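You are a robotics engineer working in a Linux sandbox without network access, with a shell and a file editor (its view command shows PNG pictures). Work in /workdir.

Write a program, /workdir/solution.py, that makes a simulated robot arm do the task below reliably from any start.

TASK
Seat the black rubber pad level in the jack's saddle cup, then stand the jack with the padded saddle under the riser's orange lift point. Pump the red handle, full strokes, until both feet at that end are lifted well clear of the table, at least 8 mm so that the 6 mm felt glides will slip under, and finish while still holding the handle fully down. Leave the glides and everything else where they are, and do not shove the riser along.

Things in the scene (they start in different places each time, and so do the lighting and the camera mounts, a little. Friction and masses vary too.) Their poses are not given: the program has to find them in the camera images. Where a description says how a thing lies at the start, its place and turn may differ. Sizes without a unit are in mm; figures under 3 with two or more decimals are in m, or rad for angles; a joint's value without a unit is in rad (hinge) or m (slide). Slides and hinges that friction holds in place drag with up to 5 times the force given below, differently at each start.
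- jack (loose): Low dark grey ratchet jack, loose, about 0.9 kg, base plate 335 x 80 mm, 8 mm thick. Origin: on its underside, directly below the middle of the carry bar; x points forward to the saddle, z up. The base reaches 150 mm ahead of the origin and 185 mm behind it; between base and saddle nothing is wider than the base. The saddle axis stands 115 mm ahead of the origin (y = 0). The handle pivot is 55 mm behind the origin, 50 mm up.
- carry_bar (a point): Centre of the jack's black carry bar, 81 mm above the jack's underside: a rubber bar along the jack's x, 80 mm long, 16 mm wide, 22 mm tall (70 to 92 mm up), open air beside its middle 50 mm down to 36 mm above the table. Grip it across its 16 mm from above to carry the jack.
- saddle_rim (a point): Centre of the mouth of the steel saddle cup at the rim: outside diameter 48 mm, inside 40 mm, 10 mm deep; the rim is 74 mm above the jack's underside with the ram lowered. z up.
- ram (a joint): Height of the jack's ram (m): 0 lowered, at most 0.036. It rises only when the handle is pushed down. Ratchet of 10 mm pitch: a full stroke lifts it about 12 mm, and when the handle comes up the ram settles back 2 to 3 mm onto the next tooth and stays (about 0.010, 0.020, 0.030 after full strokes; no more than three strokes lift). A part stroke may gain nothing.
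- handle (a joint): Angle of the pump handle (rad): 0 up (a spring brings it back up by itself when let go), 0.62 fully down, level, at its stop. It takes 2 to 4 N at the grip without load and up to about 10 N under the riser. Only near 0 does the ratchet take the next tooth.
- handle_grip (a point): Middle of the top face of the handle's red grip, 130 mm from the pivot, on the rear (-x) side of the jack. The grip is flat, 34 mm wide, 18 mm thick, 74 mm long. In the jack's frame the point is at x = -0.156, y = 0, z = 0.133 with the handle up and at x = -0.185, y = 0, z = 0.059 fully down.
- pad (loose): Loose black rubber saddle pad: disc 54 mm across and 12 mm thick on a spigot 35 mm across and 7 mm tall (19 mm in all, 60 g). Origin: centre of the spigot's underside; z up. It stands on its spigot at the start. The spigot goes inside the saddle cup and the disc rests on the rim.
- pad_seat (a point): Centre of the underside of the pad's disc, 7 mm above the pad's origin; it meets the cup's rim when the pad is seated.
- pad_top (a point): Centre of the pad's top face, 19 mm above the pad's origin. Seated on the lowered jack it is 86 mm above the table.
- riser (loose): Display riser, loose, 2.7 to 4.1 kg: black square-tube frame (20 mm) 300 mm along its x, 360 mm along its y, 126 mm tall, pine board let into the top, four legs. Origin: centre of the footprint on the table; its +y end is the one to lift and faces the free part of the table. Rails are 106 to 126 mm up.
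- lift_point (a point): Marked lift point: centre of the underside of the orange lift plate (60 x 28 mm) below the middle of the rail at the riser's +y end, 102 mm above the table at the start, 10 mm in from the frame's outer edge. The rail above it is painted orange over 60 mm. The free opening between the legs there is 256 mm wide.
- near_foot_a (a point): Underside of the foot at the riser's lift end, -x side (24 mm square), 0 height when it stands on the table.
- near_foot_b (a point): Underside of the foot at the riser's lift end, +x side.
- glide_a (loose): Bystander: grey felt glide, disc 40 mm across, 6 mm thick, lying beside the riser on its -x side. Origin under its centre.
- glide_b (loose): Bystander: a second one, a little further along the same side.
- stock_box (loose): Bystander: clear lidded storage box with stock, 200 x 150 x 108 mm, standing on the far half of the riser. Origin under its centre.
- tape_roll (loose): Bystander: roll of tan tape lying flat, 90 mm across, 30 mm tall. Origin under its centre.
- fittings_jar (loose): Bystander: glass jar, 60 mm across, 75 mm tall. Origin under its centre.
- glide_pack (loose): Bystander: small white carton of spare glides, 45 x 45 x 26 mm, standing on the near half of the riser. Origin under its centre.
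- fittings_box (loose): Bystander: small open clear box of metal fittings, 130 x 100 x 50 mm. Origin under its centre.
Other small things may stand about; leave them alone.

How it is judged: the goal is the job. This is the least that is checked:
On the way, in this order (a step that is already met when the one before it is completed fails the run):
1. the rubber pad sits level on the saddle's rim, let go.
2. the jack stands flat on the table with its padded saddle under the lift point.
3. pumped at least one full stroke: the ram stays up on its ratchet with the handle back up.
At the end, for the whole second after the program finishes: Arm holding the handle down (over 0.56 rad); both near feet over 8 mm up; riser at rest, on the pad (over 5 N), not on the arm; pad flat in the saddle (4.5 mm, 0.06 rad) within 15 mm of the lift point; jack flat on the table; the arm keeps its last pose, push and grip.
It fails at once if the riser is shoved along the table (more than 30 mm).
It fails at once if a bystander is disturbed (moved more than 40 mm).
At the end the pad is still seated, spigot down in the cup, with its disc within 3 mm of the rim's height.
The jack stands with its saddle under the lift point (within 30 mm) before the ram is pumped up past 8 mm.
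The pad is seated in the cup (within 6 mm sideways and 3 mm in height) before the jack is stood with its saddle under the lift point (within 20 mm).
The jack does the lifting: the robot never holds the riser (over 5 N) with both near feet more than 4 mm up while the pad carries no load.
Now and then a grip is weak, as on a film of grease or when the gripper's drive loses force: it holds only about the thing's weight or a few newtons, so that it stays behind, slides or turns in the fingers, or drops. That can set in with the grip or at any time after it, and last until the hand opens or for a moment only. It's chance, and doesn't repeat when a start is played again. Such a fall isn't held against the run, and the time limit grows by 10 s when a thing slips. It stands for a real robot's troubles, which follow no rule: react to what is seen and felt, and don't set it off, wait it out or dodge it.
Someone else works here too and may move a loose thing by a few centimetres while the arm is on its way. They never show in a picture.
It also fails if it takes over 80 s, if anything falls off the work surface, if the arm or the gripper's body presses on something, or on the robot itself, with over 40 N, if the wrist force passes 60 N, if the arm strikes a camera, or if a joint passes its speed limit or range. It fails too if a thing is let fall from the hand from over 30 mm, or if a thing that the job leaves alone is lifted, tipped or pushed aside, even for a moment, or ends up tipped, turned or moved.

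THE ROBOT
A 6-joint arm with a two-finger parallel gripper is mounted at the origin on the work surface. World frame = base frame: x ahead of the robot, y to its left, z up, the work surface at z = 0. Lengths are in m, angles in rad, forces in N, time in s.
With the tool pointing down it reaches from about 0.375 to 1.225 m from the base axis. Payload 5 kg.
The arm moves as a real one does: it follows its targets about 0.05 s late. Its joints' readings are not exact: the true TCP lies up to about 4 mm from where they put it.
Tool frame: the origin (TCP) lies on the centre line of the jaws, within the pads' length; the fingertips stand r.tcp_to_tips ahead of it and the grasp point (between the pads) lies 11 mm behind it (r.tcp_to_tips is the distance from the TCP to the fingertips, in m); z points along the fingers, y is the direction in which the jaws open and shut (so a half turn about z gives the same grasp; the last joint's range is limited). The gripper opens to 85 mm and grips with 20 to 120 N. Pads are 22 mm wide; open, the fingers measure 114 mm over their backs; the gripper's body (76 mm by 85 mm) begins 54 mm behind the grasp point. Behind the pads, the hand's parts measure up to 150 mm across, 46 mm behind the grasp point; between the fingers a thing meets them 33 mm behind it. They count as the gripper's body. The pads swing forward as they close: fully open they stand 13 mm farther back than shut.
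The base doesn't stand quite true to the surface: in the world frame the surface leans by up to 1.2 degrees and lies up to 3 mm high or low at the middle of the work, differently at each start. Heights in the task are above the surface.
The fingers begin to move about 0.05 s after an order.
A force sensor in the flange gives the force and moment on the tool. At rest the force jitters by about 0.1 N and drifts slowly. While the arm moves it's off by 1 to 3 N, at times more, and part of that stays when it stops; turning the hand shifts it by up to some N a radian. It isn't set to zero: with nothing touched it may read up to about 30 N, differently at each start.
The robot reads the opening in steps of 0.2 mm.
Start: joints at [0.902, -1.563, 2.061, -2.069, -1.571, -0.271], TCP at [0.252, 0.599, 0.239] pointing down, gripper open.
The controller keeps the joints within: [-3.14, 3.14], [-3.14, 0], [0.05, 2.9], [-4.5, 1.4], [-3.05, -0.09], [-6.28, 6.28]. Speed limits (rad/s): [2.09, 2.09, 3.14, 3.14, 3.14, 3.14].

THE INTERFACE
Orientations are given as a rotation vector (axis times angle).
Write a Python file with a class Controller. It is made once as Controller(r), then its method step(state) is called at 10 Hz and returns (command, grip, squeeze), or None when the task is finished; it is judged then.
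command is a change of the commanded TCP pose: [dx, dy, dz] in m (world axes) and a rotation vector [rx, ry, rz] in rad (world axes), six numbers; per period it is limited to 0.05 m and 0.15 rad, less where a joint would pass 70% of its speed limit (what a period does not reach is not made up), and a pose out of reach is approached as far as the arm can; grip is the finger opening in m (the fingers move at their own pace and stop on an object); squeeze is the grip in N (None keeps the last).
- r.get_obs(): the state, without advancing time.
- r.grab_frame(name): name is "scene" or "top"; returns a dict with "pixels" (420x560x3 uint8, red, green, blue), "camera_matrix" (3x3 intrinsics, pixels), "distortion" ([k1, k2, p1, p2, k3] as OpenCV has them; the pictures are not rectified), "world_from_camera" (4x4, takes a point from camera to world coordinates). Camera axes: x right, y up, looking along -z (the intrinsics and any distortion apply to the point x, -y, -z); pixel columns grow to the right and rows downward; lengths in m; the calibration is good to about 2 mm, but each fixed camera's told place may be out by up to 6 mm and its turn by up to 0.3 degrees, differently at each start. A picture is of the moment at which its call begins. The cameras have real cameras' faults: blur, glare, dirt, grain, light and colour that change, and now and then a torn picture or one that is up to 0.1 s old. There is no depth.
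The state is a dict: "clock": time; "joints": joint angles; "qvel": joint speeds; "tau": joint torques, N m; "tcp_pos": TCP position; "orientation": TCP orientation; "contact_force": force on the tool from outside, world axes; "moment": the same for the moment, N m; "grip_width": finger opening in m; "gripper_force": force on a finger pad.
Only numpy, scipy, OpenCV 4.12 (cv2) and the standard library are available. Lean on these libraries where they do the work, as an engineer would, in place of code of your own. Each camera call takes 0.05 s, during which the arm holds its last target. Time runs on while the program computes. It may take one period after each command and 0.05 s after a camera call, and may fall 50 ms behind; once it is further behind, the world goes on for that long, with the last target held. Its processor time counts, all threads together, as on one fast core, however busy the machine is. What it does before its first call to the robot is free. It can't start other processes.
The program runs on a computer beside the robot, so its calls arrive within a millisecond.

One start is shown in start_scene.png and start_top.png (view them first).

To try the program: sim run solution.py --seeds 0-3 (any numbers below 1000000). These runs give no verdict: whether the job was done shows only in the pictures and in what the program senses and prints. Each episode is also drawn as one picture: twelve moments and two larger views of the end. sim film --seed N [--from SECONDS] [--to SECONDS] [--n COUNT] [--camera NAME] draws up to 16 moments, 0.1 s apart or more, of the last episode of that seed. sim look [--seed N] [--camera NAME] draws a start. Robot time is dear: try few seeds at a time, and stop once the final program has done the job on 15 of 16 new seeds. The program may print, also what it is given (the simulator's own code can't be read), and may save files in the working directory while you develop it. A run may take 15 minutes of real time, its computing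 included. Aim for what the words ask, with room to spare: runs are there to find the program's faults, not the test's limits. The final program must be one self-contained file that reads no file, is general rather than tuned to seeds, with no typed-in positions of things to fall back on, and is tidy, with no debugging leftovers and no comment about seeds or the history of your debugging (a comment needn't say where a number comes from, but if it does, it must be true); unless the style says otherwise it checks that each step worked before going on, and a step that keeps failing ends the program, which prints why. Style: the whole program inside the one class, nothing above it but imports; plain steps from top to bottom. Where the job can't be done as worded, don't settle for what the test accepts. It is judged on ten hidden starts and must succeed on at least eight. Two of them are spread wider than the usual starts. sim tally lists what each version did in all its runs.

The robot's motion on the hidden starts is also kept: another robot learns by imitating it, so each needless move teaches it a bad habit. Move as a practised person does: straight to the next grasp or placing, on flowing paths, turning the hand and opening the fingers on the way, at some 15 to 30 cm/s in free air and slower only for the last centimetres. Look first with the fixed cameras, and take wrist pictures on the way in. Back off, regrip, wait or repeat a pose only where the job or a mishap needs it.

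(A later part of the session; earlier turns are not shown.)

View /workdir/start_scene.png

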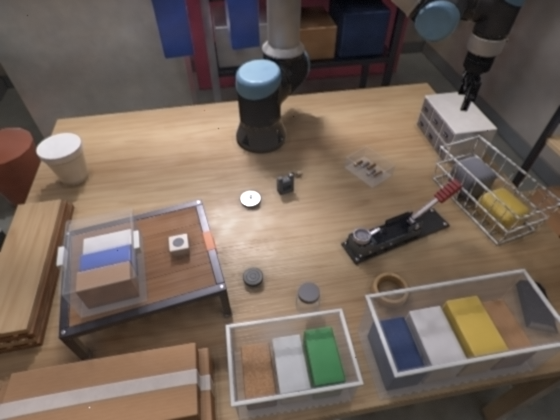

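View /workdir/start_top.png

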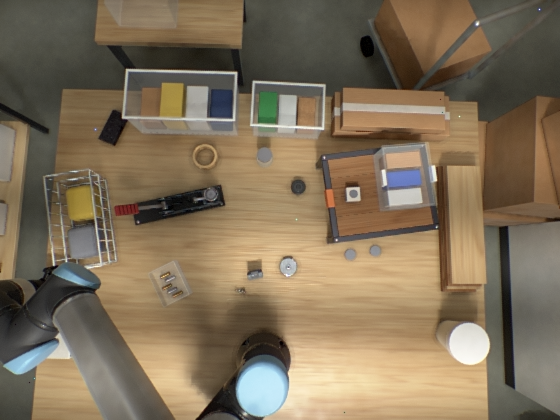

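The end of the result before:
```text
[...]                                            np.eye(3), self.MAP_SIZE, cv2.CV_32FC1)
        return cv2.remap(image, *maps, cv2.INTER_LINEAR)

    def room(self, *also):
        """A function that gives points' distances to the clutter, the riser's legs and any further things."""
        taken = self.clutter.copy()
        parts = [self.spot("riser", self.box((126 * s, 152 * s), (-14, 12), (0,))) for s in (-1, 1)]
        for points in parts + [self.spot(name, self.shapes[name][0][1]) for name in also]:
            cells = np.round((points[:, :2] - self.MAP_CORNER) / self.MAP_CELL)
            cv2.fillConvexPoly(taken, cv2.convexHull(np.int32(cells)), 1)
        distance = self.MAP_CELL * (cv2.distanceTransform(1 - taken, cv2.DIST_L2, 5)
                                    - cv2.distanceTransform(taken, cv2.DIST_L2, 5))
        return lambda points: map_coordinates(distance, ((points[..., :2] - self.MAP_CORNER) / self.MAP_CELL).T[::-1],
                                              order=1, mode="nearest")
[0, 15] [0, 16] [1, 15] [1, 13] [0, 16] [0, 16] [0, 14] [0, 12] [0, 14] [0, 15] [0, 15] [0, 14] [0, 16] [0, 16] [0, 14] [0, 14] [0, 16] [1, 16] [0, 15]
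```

```bash
cd /workdir; sim run solution.py --seeds 2000-2007
```

```text
seed 2000: ran (27.44 s, 0.49 s of it while the program computed)
  peaks (forces smoothed over 0.04 s; joint_speed as a share of its limit): {'wrist_N': 19.81, 'joint_speed': 0.32}; upsets: ['pad was moved 18 mm at 2.4 s']
  printed:
    A try to seat the pad in the saddle failed
    Done: 3 strokes, feet 16 mm up, saddle 2 mm from the lift point
seed 2001: ran (22.17 s, 0.47 s of it while the program computed)
  peaks (forces smoothed over 0.04 s; joint_speed as a share of its limit): {'wrist_N': 18.31, 'joint_speed': 0.34}
  printed:
    Done: 3 strokes, feet 15 mm up, saddle 2 mm from the lift point
seed 2002: ran (23.04 s, 0.44 s of it while the program computed)
  peaks (forces smoothed over 0.04 s; joint_speed as a share of its limit): {'wrist_N': 26.17, 'joint_speed': 0.32}
  printed:
    Done: 3 strokes, feet 16 mm up, saddle 3 mm from the lift point
seed 2003: ran (24.11 s, 0.46 s of it while the program computed)
  peaks (forces smoothed over 0.04 s; joint_speed as a share of its limit): {'wrist_N': 27.16, 'joint_speed': 0.34}
  printed:
    A try to stand the jack under the lift point failed
    Done: 3 strokes, feet 16 mm up, saddle 2 mm from the lift point
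seed 2004: ran (22.92 s, 0.52 s of it while the program computed)
  peaks (forces smoothed over 0.04 s; joint_speed as a share of its limit): {'wrist_N': 16.28, 'joint_speed': 0.32}; upsets: ['pad was moved 35 mm at 2.4 s']
  printed:
    Done: 3 strokes, feet 17 mm up, saddle 2 mm from the lift point
seed 2005: ran (22.41 s, 0.51 s of it while the program computed)
  peaks (forces smoothed over 0.04 s; joint_speed as a share of its limit): {'wrist_N': 19.01, 'joint_speed': 0.33}; upsets: ['pad was moved 27 mm at 2.9 s']
  printed:
    Done: 3 strokes, feet 16 mm up, saddle 3 mm from the lift point
seed 2006: ran (22.7 s, 0.5 s of it while the program computed)
  peaks (forces smoothed over 0.04 s; joint_speed as a share of its limit): {'wrist_N': 18.74, 'joint_speed': 0.37}; upsets: ['pad was moved 24 mm at 2.4 s']
  printed:
    Done: 3 strokes, feet 17 mm up, saddle 2 mm from the lift point
seed 2007: ran (22.41 s, 0.51 s of it while the program computed)
  peaks (forces smoothed over 0.04 s; joint_speed as a share of its limit): {'wrist_N': 16.69, 'joint_speed': 0.37}; upsets: ['pad was moved 34 mm at 2.7 s']
  printed:
    Done: 3 strokes, feet 13 mm up, saddle 1 mm from the lift point
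seed 2000 drawn, picture: /workdir/pics/film_56_2000.png
seed 2001 drawn, picture: /workdir/pics/film_56_2001.png
seed 2002 drawn, picture: /workdir/pics/film_56_2002.png
seed 2003 drawn, picture: /workdir/pics/film_56_2003.png
seed 2004 drawn, picture: /workdir/pics/film_56_2004.png
seed 2005 drawn, picture: /workdir/pics/film_56_2005.png
seed 2006 drawn, picture: /workdir/pics/film_56_2006.png
seed 2007 drawn, picture: /workdir/pics/film_56_2007.png
8 run
```

View /workdir/pics/film_56_2000.png

```bash
cd /workdir; sim run solution.py --seeds 2008-2015
```

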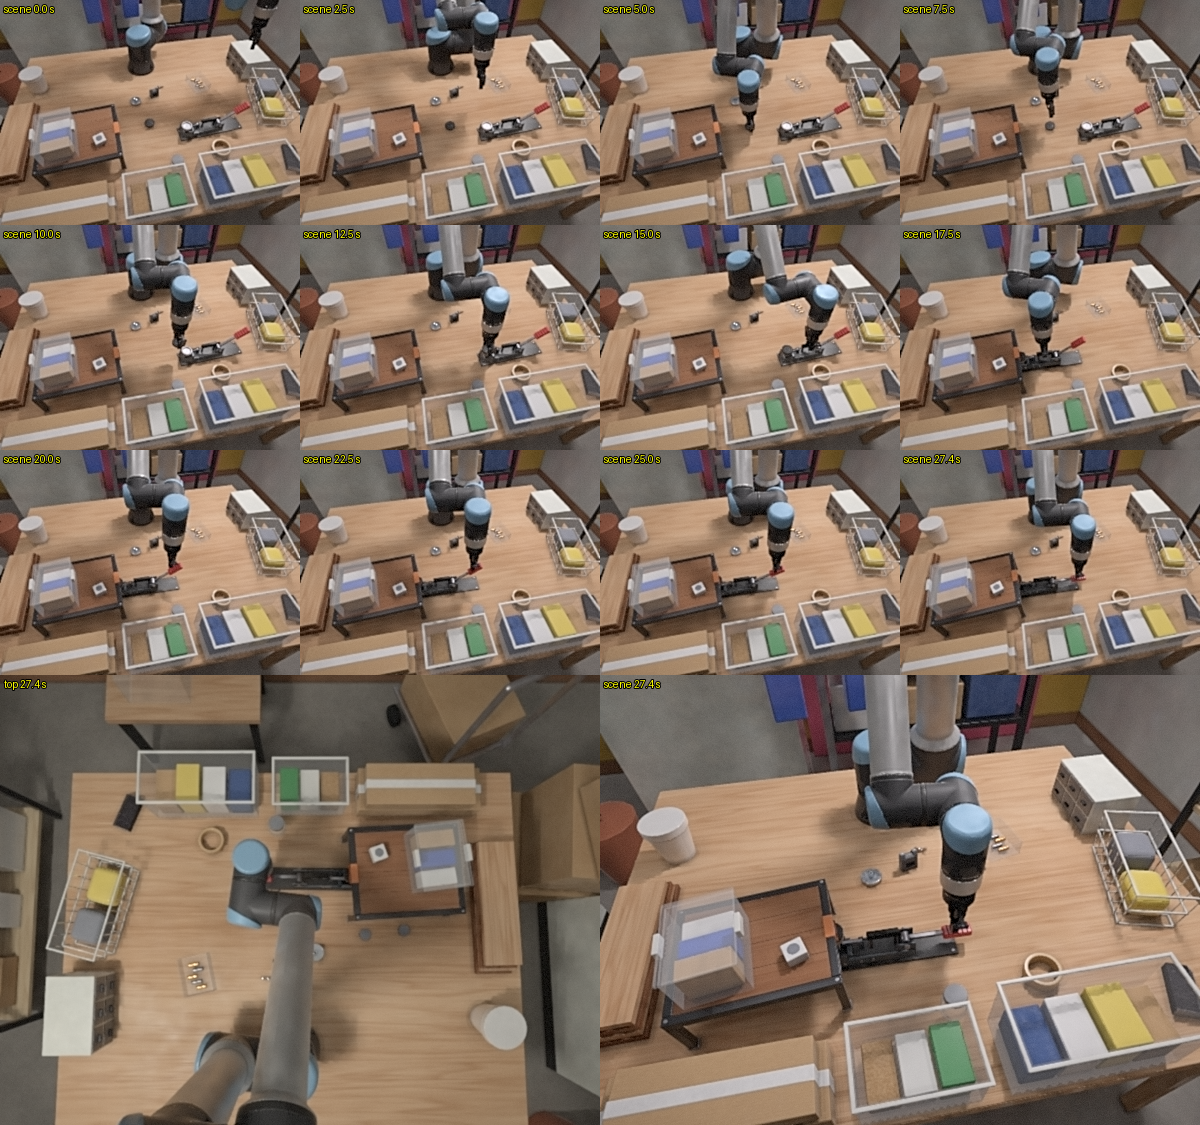

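```text
seed 2008: ran (22.72 s, 0.53 s of it while the program computed)
  peaks (forces smoothed over 0.04 s; joint_speed as a share of its limit): {'wrist_N': 23.19, 'joint_speed': 0.37}
  printed:
    Done: 3 strokes, feet 14 mm up, saddle 1 mm from the lift point
seed 2009: ran (22.48 s, 0.48 s of it while the program computed)
  peaks (forces smoothed over 0.04 s; joint_speed as a share of its limit): {'wrist_N': 16.07, 'joint_speed': 0.36}; upsets: ['pad was moved 31 mm at 2.5 s']
  printed:
    Done: 3 strokes, feet 16 mm up, saddle 2 mm from the lift point
seed 2010: ran (22.3 s, 0.5 s of it while the program computed)
  peaks (forces smoothed over 0.04 s; joint_speed as a share of its limit): {'wrist_N': 30.89, 'joint_speed': 0.33}
  printed:
    Done: 3 strokes, feet 18 mm up, saddle 3 mm from the lift point
seed 2011: ran (23.32 s, 0.52 s of it while the program computed)
  peaks (forces smoothed over 0.04 s; joint_speed as a share of its limit): {'wrist_N': 19.84, 'joint_speed': 0.41}; upsets: ['pad was moved 30 mm at 2.9 s']
  printed:
    Done: 3 strokes, feet 17 mm up, saddle 1 mm from the lift point
seed 2012: ran (22.37 s, 0.47 s of it while the program computed)
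  peaks (forces smoothed over 0.04 s; joint_speed as a share of its limit): {'wrist_N': 20.47, 'joint_speed': 0.37}
  printed:
    Done: 3 strokes, feet 15 mm up, saddle 3 mm from the lift point
seed 2013: ran (22.47 s, 0.47 s of it while the program computed)
  peaks (forces smoothed over 0.04 s; joint_speed as a share of its limit): {'wrist_N': 16.72, 'joint_speed': 0.42}; upsets: ['pad was moved 24 mm at 2.4 s']
  printed:
    Done: 3 strokes, feet 16 mm up, saddle 1 mm from the lift point
seed 2014: ran (22.87 s, 0.47 s of it while the program computed)
  peaks (forces smoothed over 0.04 s; joint_speed as a share of its limit): {'wrist_N': 20.17, 'joint_speed': 0.35}; upsets: ['pad was moved 28 mm at 2.6 s']
  printed:
    Done: 3 strokes, feet 14 mm up, saddle 2 mm from the lift point
seed 2015: ran (24.28 s, 0.48 s of it while the program computed)
  peaks (forces smoothed over 0.04 s; joint_speed as a share of its limit): {'wrist_N': 23.2, 'joint_speed': 0.32}; upsets: ['pad was moved 31 mm at 2.8 s']
  printed:
    Done: 3 strokes, feet 15 mm up, saddle 2 mm from the lift point
seed 2008 drawn, picture: /workdir/pics/film_64_2008.png
seed 2009 drawn, picture: /workdir/pics/film_64_2009.png
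seed 2010 drawn, picture: /workdir/pics/film_64_2010.png
seed 2011 drawn, picture: /workdir/pics/film_64_2011.png
seed 2012 drawn, picture: /workdir/pics/film_64_2012.png
seed 2013 drawn, picture: /workdir/pics/film_64_2013.png
seed 2014 drawn, picture: /workdir/pics/film_64_2014.png
seed 2015 drawn, picture: /workdir/pics/film_64_2015.png
8 run
```

```bash
cd /workdir; sim tally; sim film --seed 2000 --from 4.8 --to 7.2 --n 12 --camera scene; sim film --seed 2003 --from 9.8 --to 15 --n 12 --camera scene; grep -n "open(\|seed\|dbg" solution.py
```

```text
versions 1-5: 19 runs
version 6, dev.py: 2 runs, on seeds 1-2; peak wrist force 45 N, highest fall 0 mm, largest shift of a thing to be left alone 14 mm
version 7, dev.py: 6 runs, on seeds 3-8; peak wrist force 64 N, highest fall 0 mm, largest shift of a thing to be left alone 0 mm
version 8, dev.py: 4 runs, on seeds 3-6; peak wrist force 19 N, highest fall 0 mm, largest shift of a thing to be left alone 15 mm
version 9, dev.py: 5 runs, on seeds 10,14,28,46,55; peak wrist force 21 N, highest fall 0 mm, largest shift of a thing to be left alone 15 mm
version 10, inj.py: 1 runs, on seeds 0; peak wrist force 17 N, highest fall 2 mm, largest shift of a thing to be left alone 13 mm
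version 11, inj.py: 1 runs, on seeds 7; peak wrist force 19 N, highest fall 1 mm, largest shift of a thing to be left alone 13 mm
version 12, inj.py: 1 runs, on seeds 9; peak wrist force 9 N, highest fall 59 mm, largest shift of a thing to be left alone 0 mm
version 13, inj.py: 1 runs, on seeds 11; peak wrist force 0 N, highest fall 0 mm, largest shift of a thing to be left alone 0 mm
version 14, inj.py: 1 runs, on seeds 9; peak wrist force 20 N, highest fall 53 mm, largest shift of a thing to be left alone 13 mm
version 15, inj.py: 1 runs, on seeds 11; peak wrist force 25 N, highest fall 0 mm, largest shift of a thing to be left alone 13 mm
version 16, dev.py: 6 runs, on seeds 100-105; peak wrist force 16 N, highest fall 0 mm, largest shift of a thing to be left alone 15 mm
version 17, solution.py as it stands: 16 runs, on seeds 2000-2015; peak wrist force 31 N, highest fall 1 mm, largest shift of a thing to be left alone 15 mm
picture: /workdir/pics/part_0_2000.png
picture: /workdir/pics/part_1_2003.png
```

View /workdir/pics/part_0_2000.png

View /workdir/pics/part_1_2003.png

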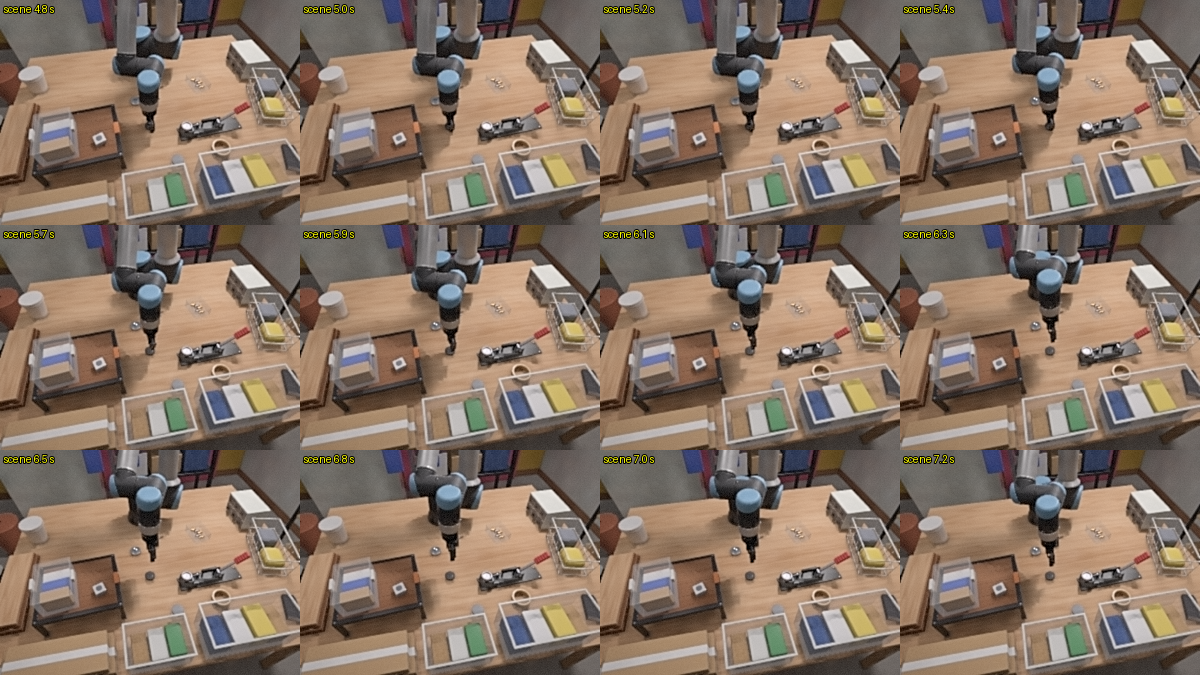

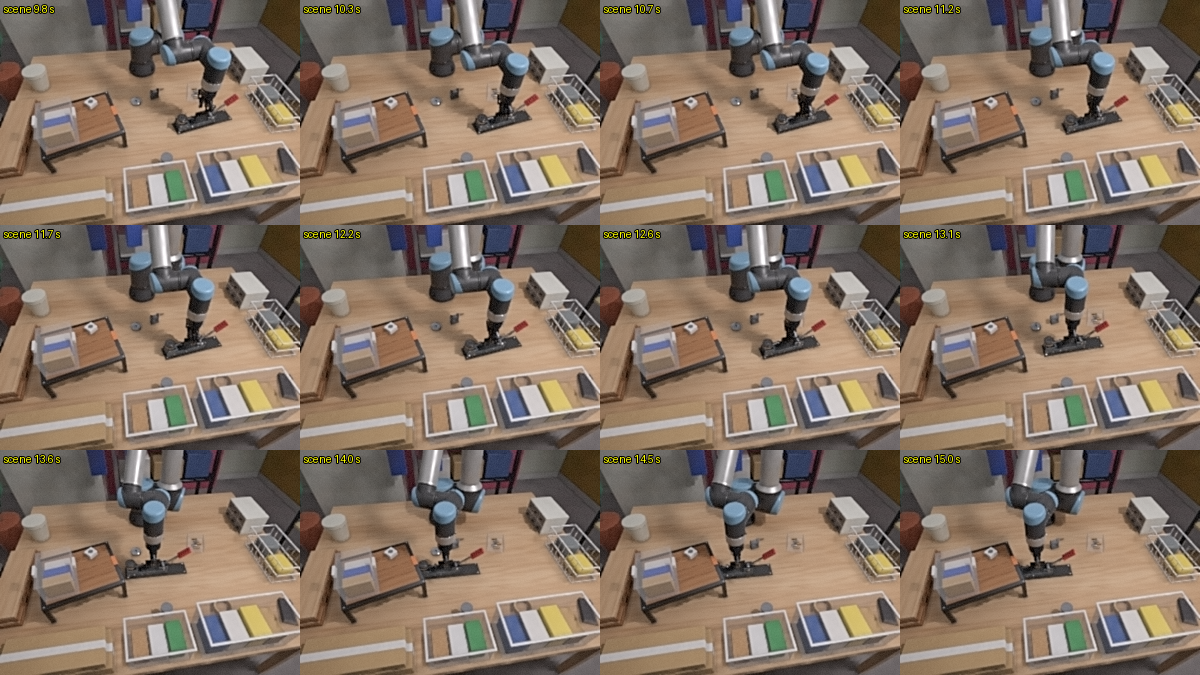

